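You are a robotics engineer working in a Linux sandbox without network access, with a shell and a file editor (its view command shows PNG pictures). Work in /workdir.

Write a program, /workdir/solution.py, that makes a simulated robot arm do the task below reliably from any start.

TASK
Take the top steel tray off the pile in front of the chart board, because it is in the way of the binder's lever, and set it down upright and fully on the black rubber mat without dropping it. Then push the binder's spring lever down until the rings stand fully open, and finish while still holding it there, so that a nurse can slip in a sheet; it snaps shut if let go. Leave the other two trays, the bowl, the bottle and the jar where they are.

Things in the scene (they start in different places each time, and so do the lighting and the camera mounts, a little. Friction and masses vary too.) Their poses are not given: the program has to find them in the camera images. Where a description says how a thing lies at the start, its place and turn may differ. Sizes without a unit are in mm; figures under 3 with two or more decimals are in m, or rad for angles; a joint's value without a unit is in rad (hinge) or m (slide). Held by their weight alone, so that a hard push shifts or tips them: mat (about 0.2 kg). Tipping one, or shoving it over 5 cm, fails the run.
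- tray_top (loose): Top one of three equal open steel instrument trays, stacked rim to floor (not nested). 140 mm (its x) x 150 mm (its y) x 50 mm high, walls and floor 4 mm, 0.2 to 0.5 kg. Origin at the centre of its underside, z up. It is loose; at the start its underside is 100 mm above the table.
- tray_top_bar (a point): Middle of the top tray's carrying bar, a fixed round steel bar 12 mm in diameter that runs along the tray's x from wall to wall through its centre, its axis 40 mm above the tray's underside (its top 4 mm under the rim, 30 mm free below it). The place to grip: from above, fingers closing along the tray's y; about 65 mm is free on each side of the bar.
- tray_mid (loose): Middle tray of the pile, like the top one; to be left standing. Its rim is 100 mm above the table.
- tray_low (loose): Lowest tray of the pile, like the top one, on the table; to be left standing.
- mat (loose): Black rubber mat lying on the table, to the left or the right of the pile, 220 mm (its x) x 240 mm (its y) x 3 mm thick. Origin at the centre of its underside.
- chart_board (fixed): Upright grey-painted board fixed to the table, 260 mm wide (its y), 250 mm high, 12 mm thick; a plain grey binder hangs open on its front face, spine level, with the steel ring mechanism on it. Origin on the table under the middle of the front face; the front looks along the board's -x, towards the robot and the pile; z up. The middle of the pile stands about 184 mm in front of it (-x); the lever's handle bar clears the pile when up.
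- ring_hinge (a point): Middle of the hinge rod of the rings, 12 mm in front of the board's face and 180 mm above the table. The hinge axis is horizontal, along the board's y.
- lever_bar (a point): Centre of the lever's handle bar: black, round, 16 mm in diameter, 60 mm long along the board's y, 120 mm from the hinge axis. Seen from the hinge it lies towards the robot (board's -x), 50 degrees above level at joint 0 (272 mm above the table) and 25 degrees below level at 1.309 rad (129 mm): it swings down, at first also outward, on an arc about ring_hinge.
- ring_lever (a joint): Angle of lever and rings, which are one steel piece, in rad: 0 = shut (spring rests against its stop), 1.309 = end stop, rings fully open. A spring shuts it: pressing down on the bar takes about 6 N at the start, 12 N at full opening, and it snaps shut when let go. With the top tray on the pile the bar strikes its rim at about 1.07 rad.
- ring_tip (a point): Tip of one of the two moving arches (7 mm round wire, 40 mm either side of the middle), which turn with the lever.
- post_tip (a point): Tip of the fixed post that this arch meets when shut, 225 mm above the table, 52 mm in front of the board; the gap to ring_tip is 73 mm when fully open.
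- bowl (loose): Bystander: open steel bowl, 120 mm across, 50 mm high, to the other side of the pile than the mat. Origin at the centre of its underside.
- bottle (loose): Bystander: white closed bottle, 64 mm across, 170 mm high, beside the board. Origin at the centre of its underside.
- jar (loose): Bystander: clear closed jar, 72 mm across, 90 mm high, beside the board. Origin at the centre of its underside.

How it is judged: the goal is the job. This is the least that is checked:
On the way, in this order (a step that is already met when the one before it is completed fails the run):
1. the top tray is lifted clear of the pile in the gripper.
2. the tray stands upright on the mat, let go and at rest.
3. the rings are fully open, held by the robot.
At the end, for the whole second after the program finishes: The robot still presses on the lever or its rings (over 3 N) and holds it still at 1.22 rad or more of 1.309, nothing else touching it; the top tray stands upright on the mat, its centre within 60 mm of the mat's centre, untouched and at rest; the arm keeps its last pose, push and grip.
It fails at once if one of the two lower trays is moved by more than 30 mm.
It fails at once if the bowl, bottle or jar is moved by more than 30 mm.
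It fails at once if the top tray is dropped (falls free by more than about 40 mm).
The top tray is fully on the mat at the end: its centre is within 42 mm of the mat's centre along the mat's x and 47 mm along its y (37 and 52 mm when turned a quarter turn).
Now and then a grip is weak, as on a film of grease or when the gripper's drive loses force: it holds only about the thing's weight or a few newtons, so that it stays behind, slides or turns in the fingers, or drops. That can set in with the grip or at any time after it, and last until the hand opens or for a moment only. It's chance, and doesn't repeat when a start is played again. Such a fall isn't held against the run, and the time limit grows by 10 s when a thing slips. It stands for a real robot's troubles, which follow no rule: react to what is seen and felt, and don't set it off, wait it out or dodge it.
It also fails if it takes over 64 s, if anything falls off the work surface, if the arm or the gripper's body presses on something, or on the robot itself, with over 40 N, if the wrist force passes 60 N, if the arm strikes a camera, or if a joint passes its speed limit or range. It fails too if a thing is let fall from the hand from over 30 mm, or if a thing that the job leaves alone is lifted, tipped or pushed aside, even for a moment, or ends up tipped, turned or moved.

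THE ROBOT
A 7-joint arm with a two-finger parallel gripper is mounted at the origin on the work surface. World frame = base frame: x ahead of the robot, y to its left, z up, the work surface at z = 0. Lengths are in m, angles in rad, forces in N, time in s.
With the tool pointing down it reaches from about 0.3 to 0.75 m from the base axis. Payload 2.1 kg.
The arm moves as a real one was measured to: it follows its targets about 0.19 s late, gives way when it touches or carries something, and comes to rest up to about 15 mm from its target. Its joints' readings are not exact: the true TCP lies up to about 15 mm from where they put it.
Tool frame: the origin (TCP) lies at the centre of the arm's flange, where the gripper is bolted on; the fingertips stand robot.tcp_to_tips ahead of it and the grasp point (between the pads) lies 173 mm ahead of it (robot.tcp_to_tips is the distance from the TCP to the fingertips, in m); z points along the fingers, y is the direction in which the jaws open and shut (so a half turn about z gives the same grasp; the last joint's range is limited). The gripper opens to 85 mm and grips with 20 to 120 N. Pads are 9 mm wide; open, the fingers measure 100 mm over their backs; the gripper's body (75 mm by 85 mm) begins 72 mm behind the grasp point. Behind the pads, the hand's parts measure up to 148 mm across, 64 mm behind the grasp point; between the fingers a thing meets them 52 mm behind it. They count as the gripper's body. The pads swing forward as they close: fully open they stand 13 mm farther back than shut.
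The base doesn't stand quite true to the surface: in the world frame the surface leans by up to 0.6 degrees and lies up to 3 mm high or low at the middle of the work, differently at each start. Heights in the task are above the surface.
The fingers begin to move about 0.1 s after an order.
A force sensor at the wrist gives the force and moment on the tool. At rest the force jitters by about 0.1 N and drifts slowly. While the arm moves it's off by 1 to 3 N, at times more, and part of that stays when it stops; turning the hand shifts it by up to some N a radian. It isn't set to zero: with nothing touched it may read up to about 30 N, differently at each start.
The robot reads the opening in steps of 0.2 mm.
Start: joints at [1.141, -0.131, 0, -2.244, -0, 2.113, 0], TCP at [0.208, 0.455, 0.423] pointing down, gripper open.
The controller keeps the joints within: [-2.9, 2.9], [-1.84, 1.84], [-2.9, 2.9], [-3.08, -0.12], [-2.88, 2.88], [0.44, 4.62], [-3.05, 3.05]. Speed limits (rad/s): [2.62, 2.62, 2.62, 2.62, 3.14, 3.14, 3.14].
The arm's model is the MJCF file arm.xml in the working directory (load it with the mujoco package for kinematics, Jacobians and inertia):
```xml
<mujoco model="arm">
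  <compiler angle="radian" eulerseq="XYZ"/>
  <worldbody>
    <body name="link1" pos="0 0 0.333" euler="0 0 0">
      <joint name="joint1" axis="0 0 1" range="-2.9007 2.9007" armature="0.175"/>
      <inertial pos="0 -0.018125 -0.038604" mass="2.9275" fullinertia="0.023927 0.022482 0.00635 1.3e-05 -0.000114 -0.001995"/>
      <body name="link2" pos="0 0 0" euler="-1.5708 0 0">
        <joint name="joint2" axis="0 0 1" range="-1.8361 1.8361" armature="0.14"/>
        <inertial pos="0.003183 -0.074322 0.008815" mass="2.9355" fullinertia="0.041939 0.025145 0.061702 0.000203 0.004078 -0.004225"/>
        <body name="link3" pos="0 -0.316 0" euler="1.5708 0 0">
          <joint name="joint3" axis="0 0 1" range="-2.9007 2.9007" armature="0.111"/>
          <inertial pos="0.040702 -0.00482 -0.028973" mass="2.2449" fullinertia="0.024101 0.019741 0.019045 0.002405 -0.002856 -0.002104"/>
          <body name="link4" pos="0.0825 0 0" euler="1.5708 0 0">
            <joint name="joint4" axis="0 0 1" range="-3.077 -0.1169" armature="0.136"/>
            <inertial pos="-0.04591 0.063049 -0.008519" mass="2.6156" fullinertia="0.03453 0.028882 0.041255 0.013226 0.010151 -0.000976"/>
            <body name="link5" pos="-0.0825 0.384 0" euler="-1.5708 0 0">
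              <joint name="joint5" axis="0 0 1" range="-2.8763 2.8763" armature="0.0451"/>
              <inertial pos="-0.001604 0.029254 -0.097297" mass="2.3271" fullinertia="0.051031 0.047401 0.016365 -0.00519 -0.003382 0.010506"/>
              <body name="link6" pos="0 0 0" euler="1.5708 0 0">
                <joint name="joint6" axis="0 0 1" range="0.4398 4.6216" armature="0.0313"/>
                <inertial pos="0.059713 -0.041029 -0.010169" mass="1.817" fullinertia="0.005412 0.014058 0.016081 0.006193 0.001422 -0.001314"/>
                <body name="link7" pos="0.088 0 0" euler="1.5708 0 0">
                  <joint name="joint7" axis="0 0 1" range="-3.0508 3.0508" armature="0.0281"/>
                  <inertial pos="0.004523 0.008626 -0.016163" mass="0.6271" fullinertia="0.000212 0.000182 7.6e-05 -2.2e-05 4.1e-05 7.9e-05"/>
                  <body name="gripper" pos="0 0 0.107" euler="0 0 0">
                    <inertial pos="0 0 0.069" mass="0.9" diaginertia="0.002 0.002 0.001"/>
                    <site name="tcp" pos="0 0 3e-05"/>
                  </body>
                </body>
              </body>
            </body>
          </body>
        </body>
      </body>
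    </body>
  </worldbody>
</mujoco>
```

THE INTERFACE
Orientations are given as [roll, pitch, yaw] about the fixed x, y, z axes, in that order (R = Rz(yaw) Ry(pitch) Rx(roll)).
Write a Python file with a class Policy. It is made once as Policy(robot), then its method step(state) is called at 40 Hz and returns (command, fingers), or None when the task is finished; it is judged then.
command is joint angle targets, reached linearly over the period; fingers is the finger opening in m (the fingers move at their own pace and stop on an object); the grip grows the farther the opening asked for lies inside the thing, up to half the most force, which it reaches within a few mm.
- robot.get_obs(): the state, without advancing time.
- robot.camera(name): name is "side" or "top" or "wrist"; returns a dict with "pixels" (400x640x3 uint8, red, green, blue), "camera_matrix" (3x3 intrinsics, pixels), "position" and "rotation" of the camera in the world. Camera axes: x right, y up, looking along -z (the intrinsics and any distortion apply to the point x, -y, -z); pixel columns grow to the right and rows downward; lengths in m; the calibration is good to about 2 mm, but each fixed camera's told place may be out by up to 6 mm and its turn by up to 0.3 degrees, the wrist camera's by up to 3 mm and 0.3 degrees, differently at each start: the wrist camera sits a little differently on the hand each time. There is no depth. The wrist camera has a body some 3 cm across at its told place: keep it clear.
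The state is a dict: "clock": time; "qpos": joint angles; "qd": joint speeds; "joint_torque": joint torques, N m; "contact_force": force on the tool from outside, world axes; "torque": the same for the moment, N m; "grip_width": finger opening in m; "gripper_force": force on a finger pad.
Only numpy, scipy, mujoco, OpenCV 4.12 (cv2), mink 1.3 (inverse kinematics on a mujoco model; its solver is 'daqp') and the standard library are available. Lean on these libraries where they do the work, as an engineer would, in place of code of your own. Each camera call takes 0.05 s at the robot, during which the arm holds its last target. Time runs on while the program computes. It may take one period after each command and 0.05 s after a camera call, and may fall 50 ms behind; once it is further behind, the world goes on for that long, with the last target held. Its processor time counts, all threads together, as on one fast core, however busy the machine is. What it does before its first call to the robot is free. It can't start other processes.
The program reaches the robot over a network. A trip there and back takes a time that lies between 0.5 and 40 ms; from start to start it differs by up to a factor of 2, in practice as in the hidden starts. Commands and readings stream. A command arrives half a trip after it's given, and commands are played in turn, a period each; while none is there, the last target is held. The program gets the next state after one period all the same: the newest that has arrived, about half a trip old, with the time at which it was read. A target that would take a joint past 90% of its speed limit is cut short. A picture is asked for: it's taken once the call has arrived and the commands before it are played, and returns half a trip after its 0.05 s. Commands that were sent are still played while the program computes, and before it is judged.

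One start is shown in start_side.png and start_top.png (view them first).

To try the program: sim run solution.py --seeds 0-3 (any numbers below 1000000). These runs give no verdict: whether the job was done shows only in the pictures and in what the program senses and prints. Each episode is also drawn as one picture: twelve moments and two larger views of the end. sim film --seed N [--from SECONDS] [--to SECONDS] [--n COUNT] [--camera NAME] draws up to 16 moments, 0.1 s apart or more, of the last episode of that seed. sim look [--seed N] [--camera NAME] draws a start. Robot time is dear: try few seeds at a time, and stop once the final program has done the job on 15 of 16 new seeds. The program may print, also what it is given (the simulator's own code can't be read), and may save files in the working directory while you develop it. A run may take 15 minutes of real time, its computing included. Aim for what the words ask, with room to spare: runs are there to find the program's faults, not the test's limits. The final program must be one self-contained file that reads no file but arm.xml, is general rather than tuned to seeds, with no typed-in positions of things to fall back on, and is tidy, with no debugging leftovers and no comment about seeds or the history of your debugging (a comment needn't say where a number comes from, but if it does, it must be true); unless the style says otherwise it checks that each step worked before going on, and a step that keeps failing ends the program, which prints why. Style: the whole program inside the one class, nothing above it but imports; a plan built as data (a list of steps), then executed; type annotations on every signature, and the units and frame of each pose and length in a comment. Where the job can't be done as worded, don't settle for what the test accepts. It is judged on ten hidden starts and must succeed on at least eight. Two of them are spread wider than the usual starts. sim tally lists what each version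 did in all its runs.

View /workdir/start_side.png

View /workdir/start_top.png

```bash
cd /workdir; ls -la; sim --help; sim run --help; sim look --help; sim film --help; nproc; python -V
```

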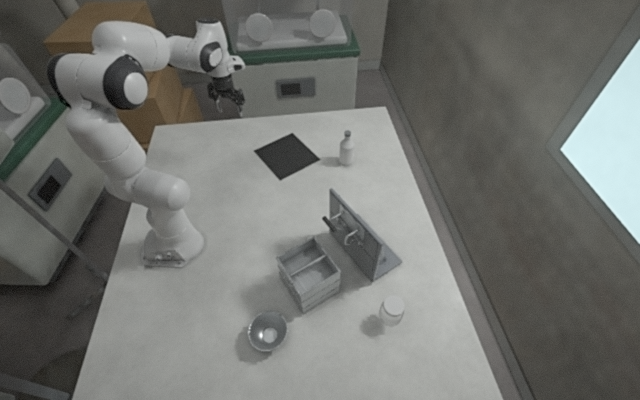

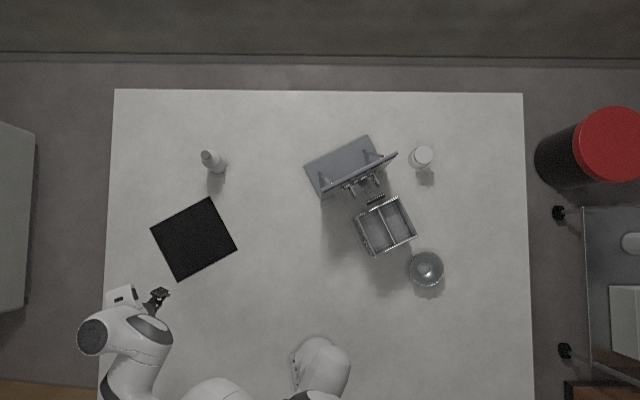

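```text
total 636
drwxr-xr-x  3 agent agent   4096 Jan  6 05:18 .
drwxr-xr-x 23 root  root    4096 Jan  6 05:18 ..
-rw-r--r--  1 agent agent   2517 Jan  1  1970 arm.xml
drwxr-xr-x  2 agent agent   4096 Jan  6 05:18 pics
-rw-r--r--  1 agent agent 326780 Jan  1  1970 start_side.png
-rw-r--r--  1 agent agent 304844 Jan  1  1970 start_top.png
usage: sim [-h] {run,look,film,tally} ...

positional arguments:
  {run,look,film,tally}

options:
  -h, --help            show this help message and exit
usage: sim run [-h] [--seeds SEEDS] [--film] program

positional arguments:
  program

options:
  -h, --help     show this help message and exit
  --seeds SEEDS
  --film
usage: sim look [-h] [--seed SEED] [--camera CAMERA]

options:
  -h, --help       show this help message and exit
  --seed SEED
  --camera CAMERA
usage: sim film [-h] [--seed SEED] [--from START] [--to STOP] [--n N]
                [--camera CAMERA]

options:
  -h, --help       show this help message and exit
  --seed SEED
  --from START
  --to STOP
  --n N
  --camera CAMERA
4
Python 3.13.15
```

```bash
cd /workdir; for s in 1 2 3; do sim look --seed $s; done; sim look --seed 1 --camera wrist; ls -la pics; sim tally
```

```text
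picture: /workdir/pics/look_1.png
picture: /workdir/pics/look_2.png
picture: /workdir/pics/look_3.png
picture: /workdir/pics/look_4.png
total 1268
drwxr-xr-x 2 agent agent   4096 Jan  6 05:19 .
drwxr-xr-x 3 agent agent   4096 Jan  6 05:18 ..
-rw-r--r-- 1 agent agent 327297 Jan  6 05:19 look_1.png
-rw-r--r-- 1 agent agent 324826 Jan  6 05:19 look_2.png
-rw-r--r-- 1 agent agent 325058 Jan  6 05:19 look_3.png
-rw-r--r-- 1 agent agent 305095 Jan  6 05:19 look_4.png
no runs yet
```

```bash
cd /workdir; for s in 1 2 3 4 5 6 7 8 9; do sim look --seed $s --camera top; done; python -c "
import cv2,numpy as np
im=[cv2.imread(f'pics/look_{i}.png') for i in range(5,14)]
print(im[0].shape)
cv2.imwrite('m.png',np.vstack([np.hstack(im[i*3:i*3+3]) for i in range(3)]))
im=[cv2.imread(f'pics/look_{i}.png') for i in range(1,5)]
cv2.imwrite('m2.png',np.vstack([np.hstack(im[i*2:i*2+2]) for i in range(2)]))
"
```

View /workdir/m.png

View /workdir/m2.png

```text
picture: /workdir/pics/look_5.png
picture: /workdir/pics/look_6.png
picture: /workdir/pics/look_7.png
picture: /workdir/pics/look_8.png
picture: /workdir/pics/look_9.png
picture: /workdir/pics/look_10.png
picture: /workdir/pics/look_11.png
picture: /workdir/pics/look_12.png
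picture: /workdir/pics/look_13.png
(400, 640, 3)
```

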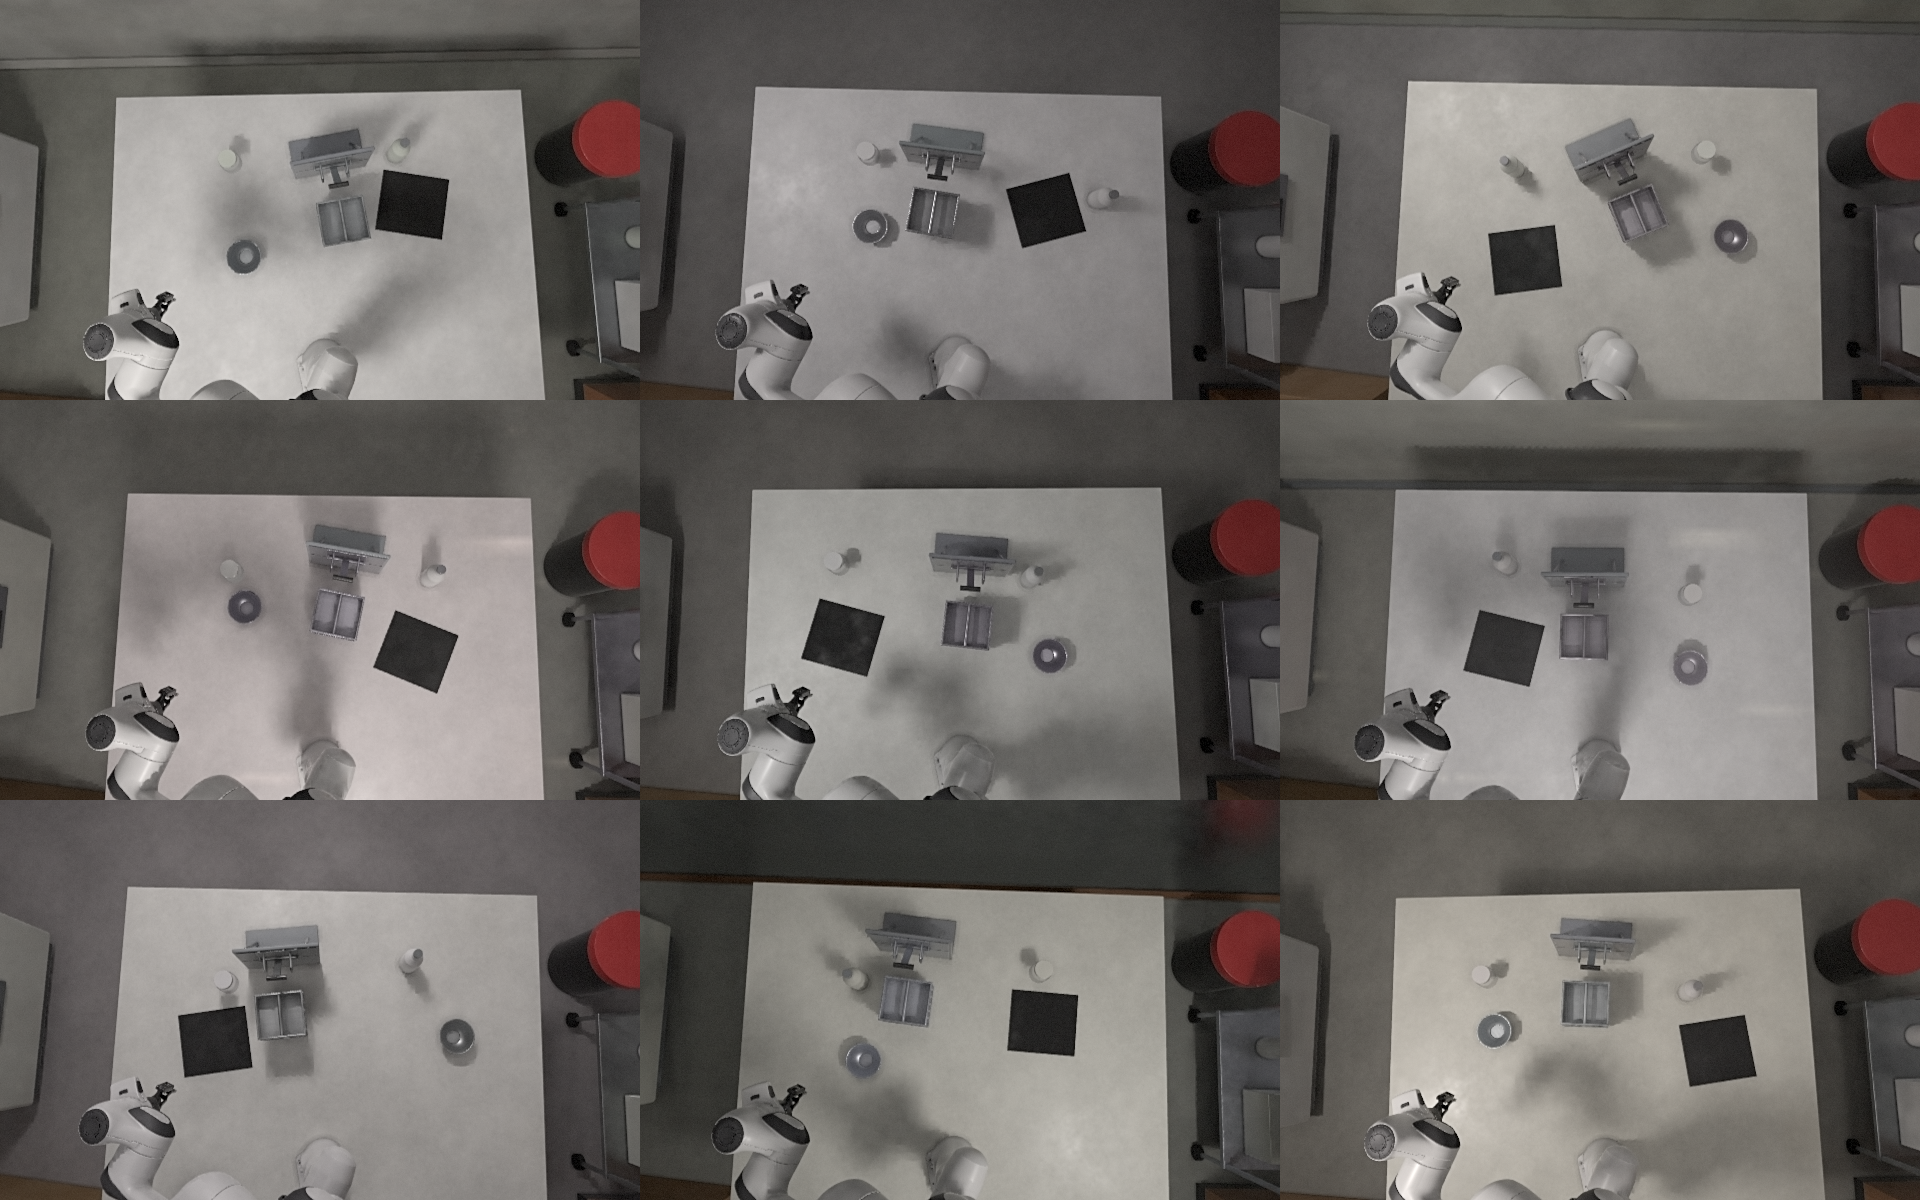

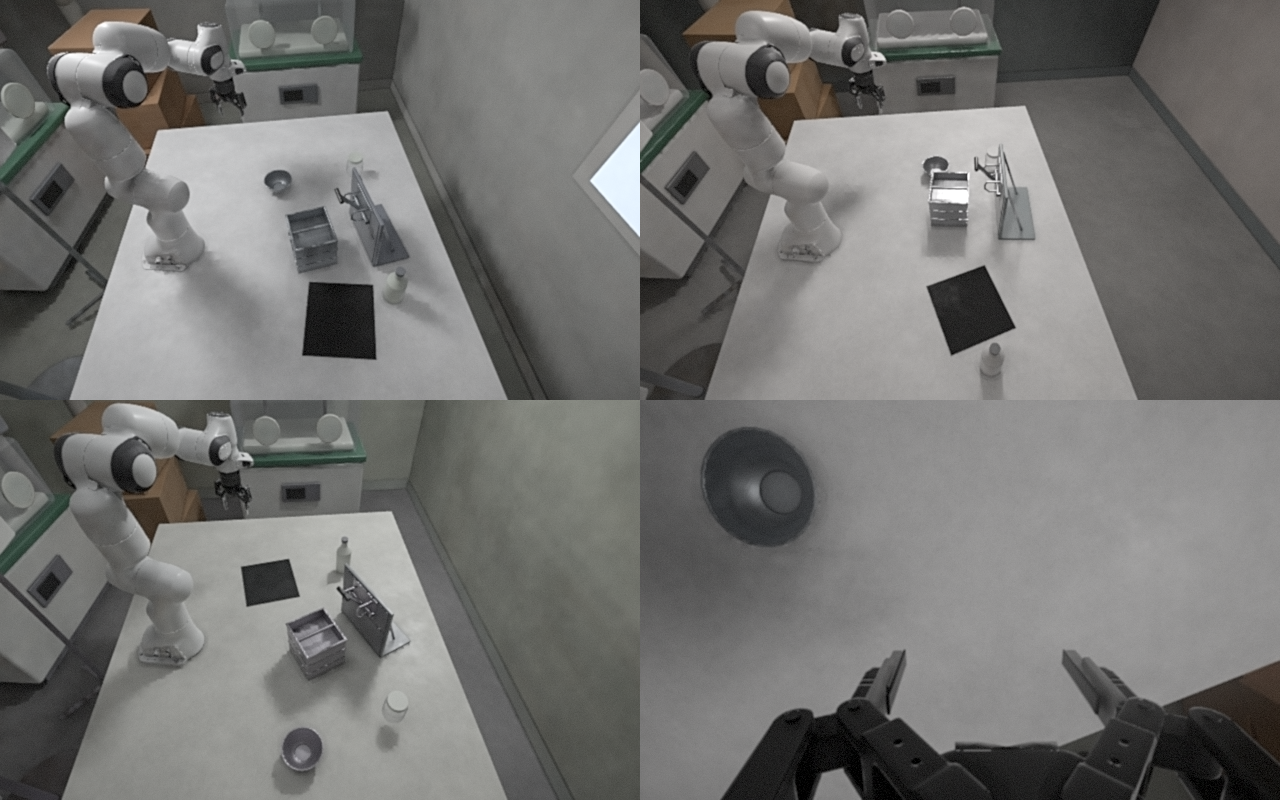

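```bash
cd /workdir; mkdir -p data; cat > probe.py <<'E'
import numpy as np, pickle, time, glob
class Policy:
    def __init__(s, robot):
        s.r=robot
        print([a for a in dir(robot) if not a.startswith('_')], robot.tcp_to_tips)
    def step(s, st):
        d={n:s.r.camera(n) for n in ('top','side','wrist')}
        d['st']=st
        print(st)
        for n in ('top','side','wrist'): print(n,{k:v for k,v in d[n].items() if k!='pixels'})
        n=len(glob.glob('data/p*.pkl'))
        pickle.dump(d,open(f'data/p{n}.pkl','wb'))
        return None
E
sim run probe.py --seeds 0-1; ls data
```

```text
seed 0: ran (1.47 s)
  peaks (forces smoothed over 0.04 s; joint_speed as a share of its limit): {'wrist_N': 0.05, 'joint_speed': 0.0}
  printed:
    ['PlanningError', 'camera', 'get_obs', 'tcp_to_tips'] 0.1914
    {'clock': 0.0, 'qpos': array([ 1.14097716e+00, -1.32101268e-01, -6.74224396e-05, -2.24304510e+00,
            2.83114826e-08,  2.11283046e+00,  2.02099016e-05]), 'qd': array([-2.69372030e-03, -7.96852776e-04, -2.04521758e-03,  7.26583710e-05,
            1.37587423e-03,  3.95028713e-03,  4.92110700e-04]), 'joint_torque': array([-5.97501530e-02, -2.62753632e+01, -1.92307910e-01,  2.28766014e+01,
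            6.84134064e-01,  2.28755844e+00,  1.01553090e-02]), 'contact_force': array([ 2.43682636,  4.56000227, -7.63012041]), 'torque': array([ 0.10731562, -0.14490469, -0.05365349]), 'gripper_force': 0.0, 'grip_width': 0.085436}
    top {'camera_matrix': array([[400.26500572,   0.        , 320.65596564],
           [  0.        , 400.26500572, 203.19281928],
           [  0.        ,   0.        ,   1.        ]]), 'position': array([ 0.39570092, -0.00888372,  1.40539142]), 'rotation': array([ 0.10044972,  0.00381909, -1.57814038])}
    side {'camera_matrix': array([[334.14428738,   0.        , 322.6149887 ],
           [  0.        , 334.14428738, 202.42463926],
           [  0.        ,   0.        ,   1.        ]]), 'position': array([ 0.44841341, -0.74903393,  1.0281829 ]), 'rotation': array([ 0.71949727, -0.00407616, -0.09166957])}
    wrist {'camera_matrix': array([[314.67005985,   0.        , 317.38924184],
           [  0.        , 314.67005985, 197.43238988],
           [  0.        ,   0.        ,   1.        ]]), 'position': array([0.19044524, 0.37772382, 0.40384673]), 'rotation': array([-2.76831583e-01,  7.38957487e-04,  2.71123701e+00])}
seed 1: ran (1.47 s)
  peaks (forces smoothed over 0.04 s; joint_speed as a share of its limit): {'wrist_N': 0.08, 'joint_speed': 0.0}
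  printed:
    ['PlanningError', 'camera', 'get_obs', 'tcp_to_tips'] 0.1914
    {'clock': 0.0, 'qpos': array([ 1.14099499e+00, -1.32082111e-01, -4.49746595e-05, -2.24305711e+00,
            3.48561619e-06,  2.11286411e+00, -5.44553276e-06]), 'qd': array([-0.00216231, -0.00053863,  0.00255849,  0.0020435 ,  0.00169049,
            0.00201395,  0.00114999]), 'joint_torque': array([-1.98357014e-01, -2.60292766e+01, -3.48420669e-01,  2.29547996e+01,
            6.90521910e-01,  2.30937692e+00,  1.03965735e-02]), 'contact_force': array([ 0.64491834, -4.43529265, -1.96990701]), 'torque': array([-0.04615794,  0.0125184 , -0.05514742]), 'gripper_force': 0.0, 'grip_width': 0.085436}
    top {'camera_matrix': array([[400.26500572,   0.        , 320.65596564],
           [  0.        , 400.26500572, 203.19281928],
           [  0.        ,   0.        ,   1.        ]]), 'position': array([0.38975016, 0.01029217, 1.42475591]), 'rotation': array([ 0.10102591,  0.00254011, -1.59090515])}
    side {'camera_matrix': array([[334.14428738,   0.        , 322.6149887 ],
           [  0.        , 334.14428738, 202.42463926],
           [  0.        ,   0.        ,   1.        ]]), 'position': array([ 0.45645399, -0.72839798,  1.04487654]), 'rotation': array([ 0.70123258,  0.02704149, -0.1181848 ])}
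    wrist {'camera_matrix': array([[314.67005985,   0.        , 317.38924184],
           [  0.        , 314.67005985, 197.43238988],
           [  0.        ,   0.        ,   1.        ]]), 'position': array([0.19042711, 0.3777338 , 0.40384229]), 'rotation': array([-2.76824744e-01,  7.44176502e-04,  2.71128191e+00])}
2 run
p0.pkl
p1.pkl
```

```bash
cd /workdir; cat > a.py <<'E'
import pickle,numpy as np,mujoco,cv2
from scipy.spatial.transform import Rotation as Ro
np.set_printoptions(precision=4,suppress=True)
m=mujoco.MjModel.from_xml_path('arm.xml');d=mujoco.MjData(m)
for i in (0,1):
    p=pickle.load(open(f'data/p{i}.pkl','rb'))
    d.qpos[:]=p['st']['qpos'];mujoco.mj_kinematics(m,d)
    R=d.site_xmat[0].reshape(3,3);t=d.site_xpos[0]
    print(t,R)
    w=p['wrist'];Rc=Ro.from_euler('xyz',w['rotation']).as_matrix()
    print(R.T@(w['position']-t),R.T@Rc)
a=cv2.resize(p['top']['pixels'][110:270,260:460,::-1],None,fx=4,fy=4,interpolation=cv2.INTER_CUBIC)
b=cv2.resize(p['side']['pixels'][140:300,250:450,::-1],None,fx=4,fy=4,interpolation=cv2.INTER_CUBIC)
cv2.imwrite('m.png',np.hstack([a,b]))
E
python a.py
```

View /workdir/m.png

```text
[0.2084 0.4546 0.4235] [[ 0.4167  0.909   0.0008]
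 [ 0.909  -0.4167  0.0017]
 [ 0.0019 -0.     -1.    ]]
[-0.0774  0.0157  0.0195] [[ 0.0005 -0.9624 -0.2715]
 [-1.     -0.0002 -0.0009]
 [ 0.0008  0.2715 -0.9624]]
[0.2084 0.4546 0.4235] [[ 0.4168  0.909   0.0008]
 [ 0.909  -0.4168  0.0017]
 [ 0.0019 -0.     -1.    ]]
[-0.0774  0.0157  0.0195] [[ 0.0004 -0.9624 -0.2715]
 [-1.     -0.0002 -0.0008]
 [ 0.0008  0.2715 -0.9624]]
```

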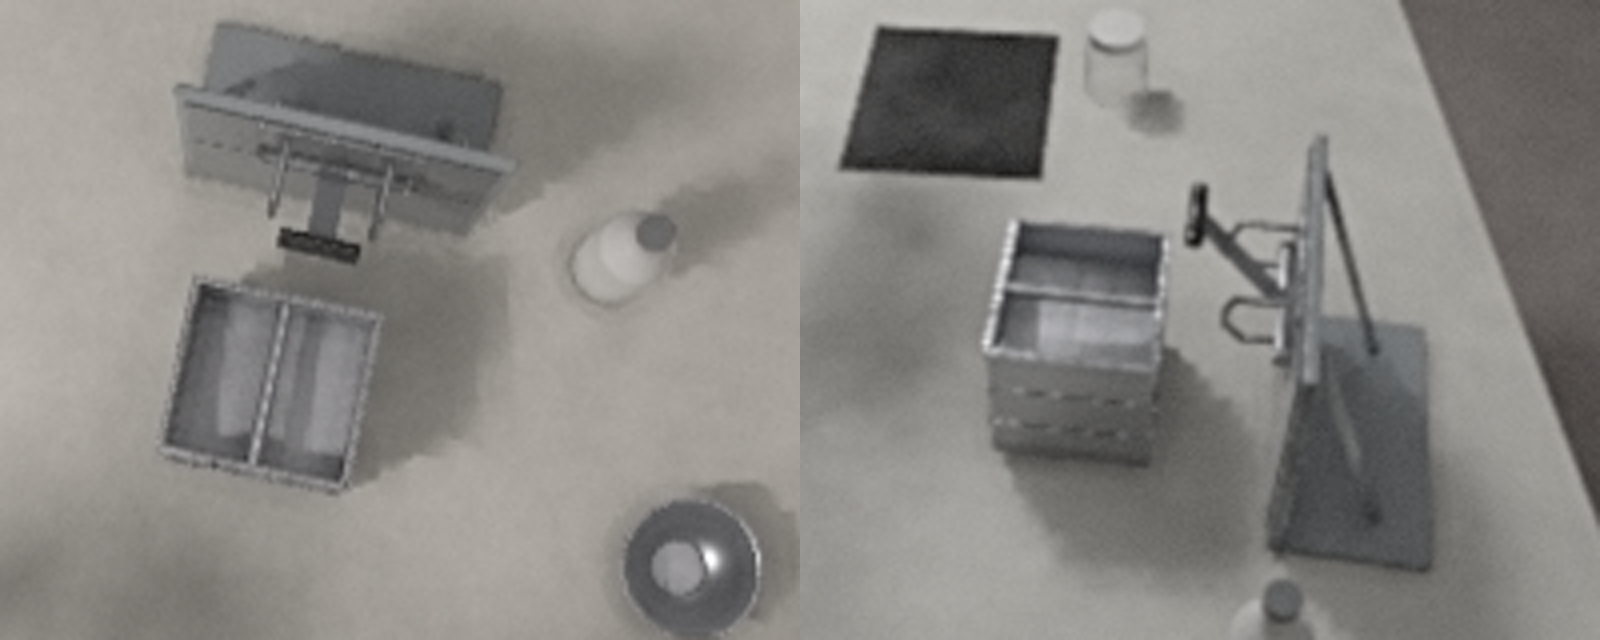

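```bash
cd /workdir; cat > probe.py <<'E'
import numpy as np, pickle
class Policy:
    def __init__(s, robot):
        s.r=robot
    def step(s, st):
        d={n:s.r.camera(n) for n in ('top','side')}
        d['st']=st
        n='%d'%(abs(d['top']['position'][0])*1e7)
        print(n)
        pickle.dump(d,open(f'data/q{n}.pkl','wb'))
        return None
E
sim run probe.py --seeds 2-17 > out.txt; python - <<'E'
import re,os
t=open('/workdir/out.txt').read()
for s,n in re.findall(r'seed (\d+):.*?printed:\s+(\d+)',t,re.S):
    os.rename(f'/workdir/data/q{n}.pkl',f'/workdir/data/p{s}.pkl')
E
ls data; head -5 out.txt
cat > a.py <<'E'
import pickle,numpy as np,cv2
from scipy.spatial.transform import Rotation as Ro
def warp(c,z,res=0.003):
    X,Y=np.meshgrid(np.arange(0.9,0.1,-res),np.arange(0.65,-0.65,-res),indexing='ij')
    P=np.stack([X,Y,0*X+z],-1)
    p=(P-c['position'])@Ro.from_euler('xyz',c['rotation']).as_matrix()*[1,-1,-1]
    u=p@c['camera_matrix'].T;u=(u[...,:2]/u[...,2:]).astype('f4')
    return cv2.remap(c['pixels'],u[...,0],u[...,1],cv2.INTER_CUBIC)[...,::-1]
im=[warp(pickle.load(open(f'data/p{i}.pkl','rb'))['top'],0.15) for i in range(2,18)]
cv2.imwrite('m.png',np.vstack([np.hstack(im[i*4:i*4+4]) for i in range(4)]))
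E
python a.py
```

View /workdir/m.png

```text
p0.pkl
p1.pkl
p10.pkl
p11.pkl
p12.pkl
p13.pkl
p14.pkl
p15.pkl
p16.pkl
p17.pkl
p2.pkl
p3.pkl
p4.pkl
p5.pkl
p6.pkl
p7.pkl
p8.pkl
p9.pkl
seed 2: ran (1.41 s)
  peaks (forces smoothed over 0.04 s; joint_speed as a share of its limit): {'wrist_N': 0.04, 'joint_speed': 0.0}
  printed:
    3868673
seed 3: ran (1.41 s)
```

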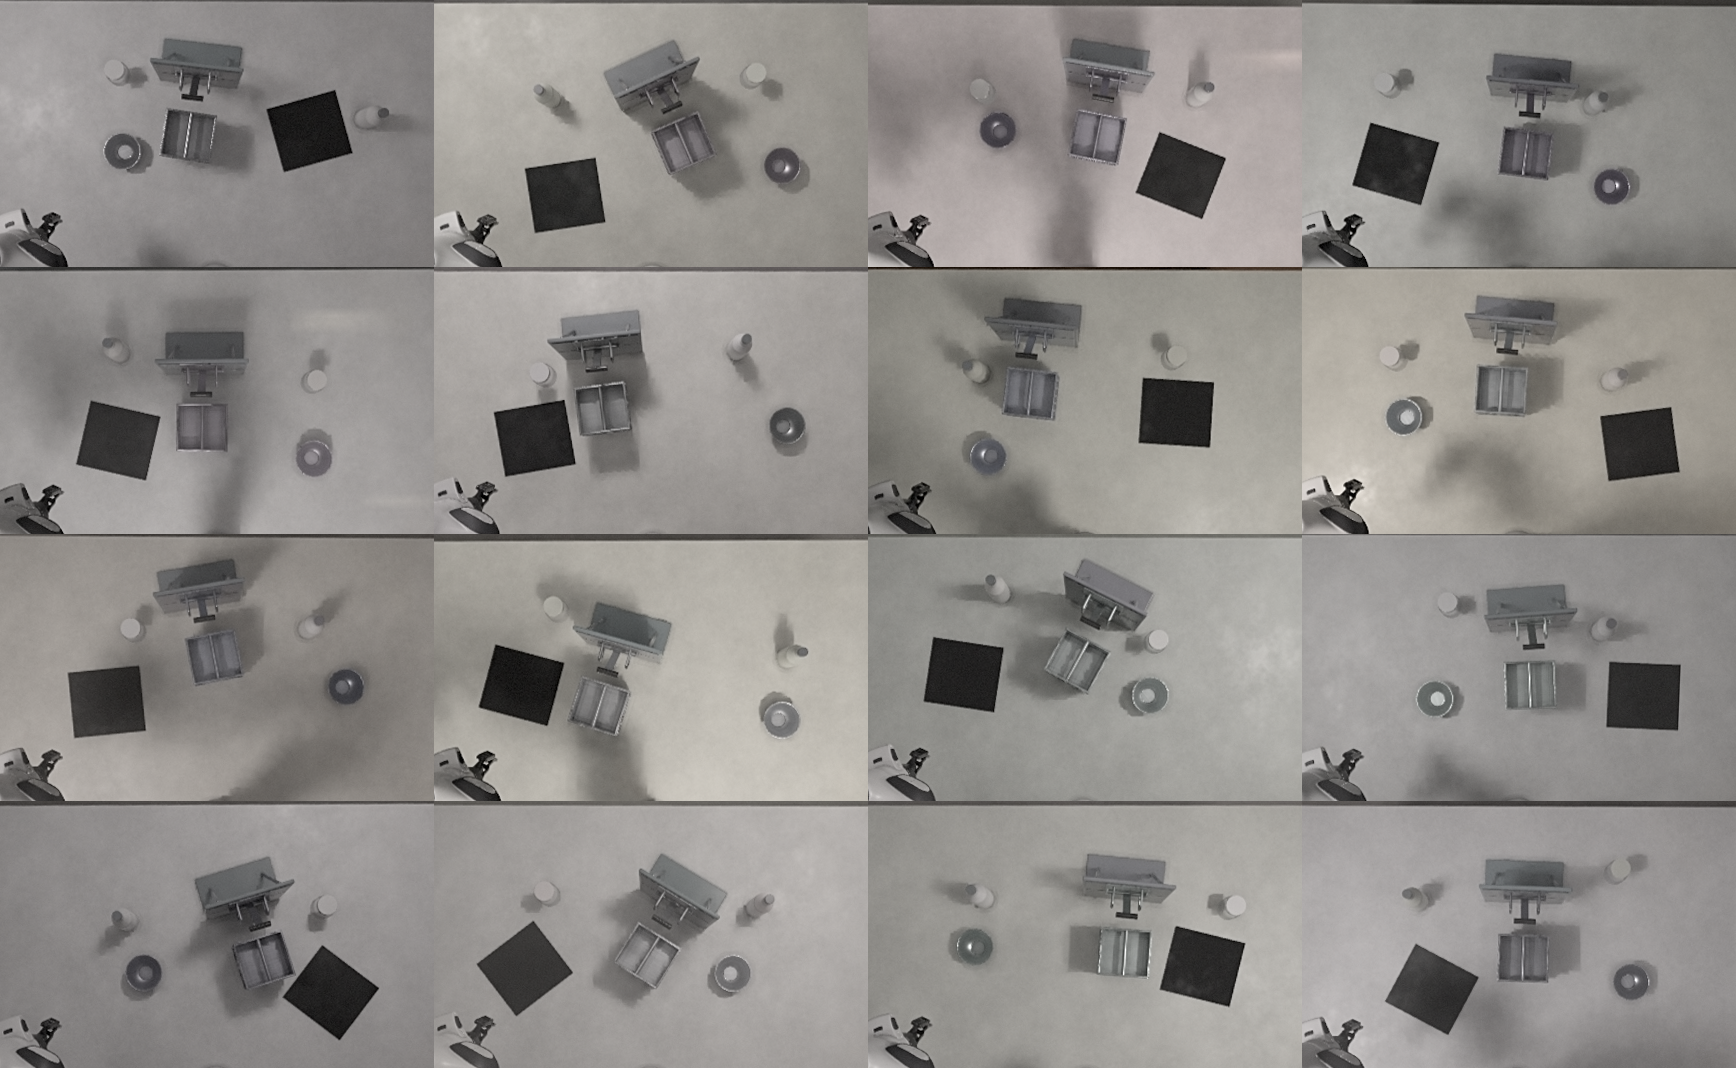

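```bash
cd /workdir; cat > vis.py <<'E'
import pickle,numpy as np,cv2,time
from scipy.spatial.transform import Rotation as Ro
np.set_printoptions(precision=4,suppress=True,linewidth=160)
cv2.setNumThreads(1)
RES=0.003
def project(c,P):
    p=(P-c['position'])@Ro.from_euler('xyz',c['rotation']).as_matrix()*[1,-1,-1]
    u=p@c['camera_matrix'].T
    return u[...,:2]/u[...,2:]
XS=np.arange(0.15,0.95,RES);YS=np.arange(-0.65,0.65,RES)
def warp(c,z):
    X,Y=np.meshgrid(XS,YS)
    u=project(c,np.stack([X,Y,0*X+z],-1)).astype('f4')
    g=cv2.cvtColor(c['pixels'],cv2.COLOR_RGB2GRAY).astype('f4')
    return cv2.remap(g,u[...,0],u[...,1],cv2.INTER_LINEAR,borderMode=cv2.BORDER_REPLICATE)
def field(c,z):
    g=np.log(warp(c,z)+10)
    gx=cv2.Sobel(g,cv2.CV_32F,1,0)/8;gy=cv2.Sobel(g,cv2.CV_32F,0,1)/8
    n=gx*gx+gy*gy+0.04**2
    return cv2.GaussianBlur(np.dstack([(gx*gx-gy*gy)/n,2*gx*gy/n]),(0,0),1.0)
def score(f,segs,yaw):
    R=Ro.from_euler('z',yaw).as_matrix()[:2,:2]
    segs=np.array(segs,float)@R.T
    h=int(np.abs(segs).max()/RES)+2
    k=np.zeros((2,2*h+1,2*h+1),'f4');N=0
    for a,b in segs:
        n=int(np.linalg.norm(b-a)/RES);N+=n
        p=np.rint(np.linspace(a,b,n)/RES).astype(int)+h
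        t=2*np.arctan2(*(b-a)[::-1])
        np.add.at(k[0],(p[:,1],p[:,0]),-np.cos(t));np.add.at(k[1],(p[:,1],p[:,0]),-np.sin(t))
    return sum(cv2.filter2D(f[...,i],-1,k[i],borderType=cv2.BORDER_CONSTANT) for i in (0,1))/N
a,b=.068,.073
TRAY=[[(-a,-b),(a,-b)],[(-a,b),(a,b)],[(-a,-b),(-a,b)],[(a,-b),(a,b)]]
BAR=[[(-a,0),(a,0)]]
def find(views,layers,yaws):
    fs=[sum(field(c,z) for c in views)/len(views) for z,s,w in layers]
    S=np.array([sum(w*score(f,s,y) for f,(z,s,w) in zip(fs,layers)) for y in yaws])
    i,r,c=np.unravel_index(S.argmax(),S.shape)
    M=S.max(0).copy();M[max(r-8,0):r+9,max(c-8,0):c+9]=0
    return np.array([XS[c],YS[r],yaws[i]]),S.max(),M.max()
if __name__=='__main__':
  for i in range(18):
    p=pickle.load(open(f'data/p{i}.pkl','rb'));t=time.time()
    for v in (['top'],['top','side']):
        r=find([p[k] for k in v],[(.15,TRAY,.7),(.14,BAR,.3)],np.radians(np.arange(-90,90,4)))
        print(i,r[0],'%.2f %.2f'%r[1:],end=' | ')
    r2=find([p['top']],[(.25,[[(.006,-.13),(.006,.13)]],.5),(.272,[[(-.097,-.03),(-.097,.03)],[(-.081,-.03),(-.081,.03)]],.5)],np.radians(np.arange(-60,60,3)))
    R=Ro.from_euler('z',r2[0][2]).as_matrix()[:2,:2]
    print(r2[0],'%.2f %.2f'%r2[1:],(r[0][:2]-r2[0][:2])@R,'%.2f'%(time.time()-t))
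E
python vis.py
```

```text
0 [ 0.462  -0.059   0.1745] 0.61 0.41 | 0 [ 0.462  -0.065   0.1745] 0.42 0.31 | [ 0.93  -0.044  0.   ] 0.59 0.58 [-0.468 -0.021] 2.41
1 [ 0.516  -0.026  -0.2443] 0.52 0.40 | 1 [ 0.513  -0.026  -0.2443] 0.49 0.35 | [ 0.849 -0.044  0.   ] 0.58 0.58 [-0.336  0.018] 2.33
2 [ 0.495   0.085  -0.1745] 0.58 0.42 | 2 [ 0.495   0.085  -0.1745] 0.60 0.38 | [ 0.675   0.061  -0.1571] 0.53 0.46 [-0.1815 -0.0045] 2.35
3 [ 0.471 -0.098  0.384] 0.53 0.38 | 3 [ 0.471 -0.101  0.384] 0.58 0.37 | [ 0.639  -0.017   0.4189] 0.59 0.57 [-0.1876 -0.0084] 2.32
4 [ 0.492  -0.038  -0.1745] 0.56 0.42 | 4 [ 0.492  -0.038  -0.1745] 0.55 0.35 | [ 0.84  -0.005  0.   ] 0.59 0.57 [-0.348 -0.033] 2.33
5 [ 0.441  -0.02   -0.1047] 0.58 0.46 | 5 [ 0.441  -0.023  -0.1745] 0.58 0.41 | [ 0.63   -0.035  -0.0524] 0.52 0.48 [-0.1894  0.0021] 2.31
6 [ 0.42    0.046  -0.0349] 0.57 0.43 | 6 [ 0.423   0.049  -0.0349] 0.49 0.31 | [0.678 0.04  0.   ] 0.59 0.56 [-0.255  0.009] 2.33
7 [0.474  0.145  0.1047] 0.60 0.37 | 7 [0.474  0.151  0.1047] 0.51 0.28 | [0.66   0.16   0.1047] 0.57 0.52 [-0.1859  0.0105] 2.27
8 [ 0.522   0.166  -0.1047] 0.55 0.37 | 8 [ 0.519   0.166  -0.1047] 0.44 0.32 | [0.849 0.175 0.   ] 0.64 0.64 [-0.33  -0.009] 2.30
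9 [ 0.534   0.052  -0.0349] 0.59 0.45 | 9 [ 0.525   0.052  -0.0349] 0.51 0.37 | [ 0.852 -0.059  0.   ] 0.70 0.65 [-0.327  0.111] 2.35
10 [0.531  0.01   0.1745] 0.50 0.40 | 10 [0.531  0.01   0.1745] 0.38 0.25 | [0.852 0.055 0.   ] 0.56 0.55 [-0.321 -0.045] 2.37
11 [ 0.387   0.157  -0.3142] 0.52 0.40 | 11 [ 0.387   0.154  -0.3142] 0.48 0.37 | [ 0.645   0.07   -0.2618] 0.60 0.58 [-0.2709  0.0144] 2.34
12 [ 0.519   0.025  -0.5236] 0.61 0.42 | 12 [ 0.519   0.025  -0.4538] 0.40 0.26 | [ 0.687  -0.056  -0.4712] 0.58 0.47 [-0.1865 -0.0041] 2.39
13 [ 0.447  -0.035   0.0349] 0.62 0.44 | 13 [ 0.444  -0.035   0.0349] 0.56 0.42 | [ 0.714  -0.026   0.0524] 0.55 0.52 [-0.2701  0.0051] 2.35
14 [ 0.423  -0.14    0.3142] 0.60 0.44 | 14 [ 0.423  -0.146   0.3142] 0.52 0.39 | [ 0.678  -0.062   0.3142] 0.62 0.56 [-0.2685 -0.0011] 2.28
15 [ 0.435   0.01   -0.5236] 0.56 0.41 | 15 [ 0.435   0.01   -0.5934] 0.48 0.34 | [ 0.6    -0.071  -0.5236] 0.51 0.43 [-0.1834 -0.0124] 2.35
16 [ 0.447  -0.119  -0.1047] 0.60 0.46 | 16 [ 0.447  -0.119  -0.1047] 0.57 0.44 | [ 0.63   -0.122  -0.0524] 0.56 0.43 [-0.1829 -0.0066] 2.27
17 [ 0.429  -0.011  -0.0349] 0.62 0.42 | 17 [ 0.429  -0.014  -0.0349] 0.52 0.37 | [ 0.693  -0.02   -0.0524] 0.56 0.54 [-0.264  -0.0078] 2.32
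```

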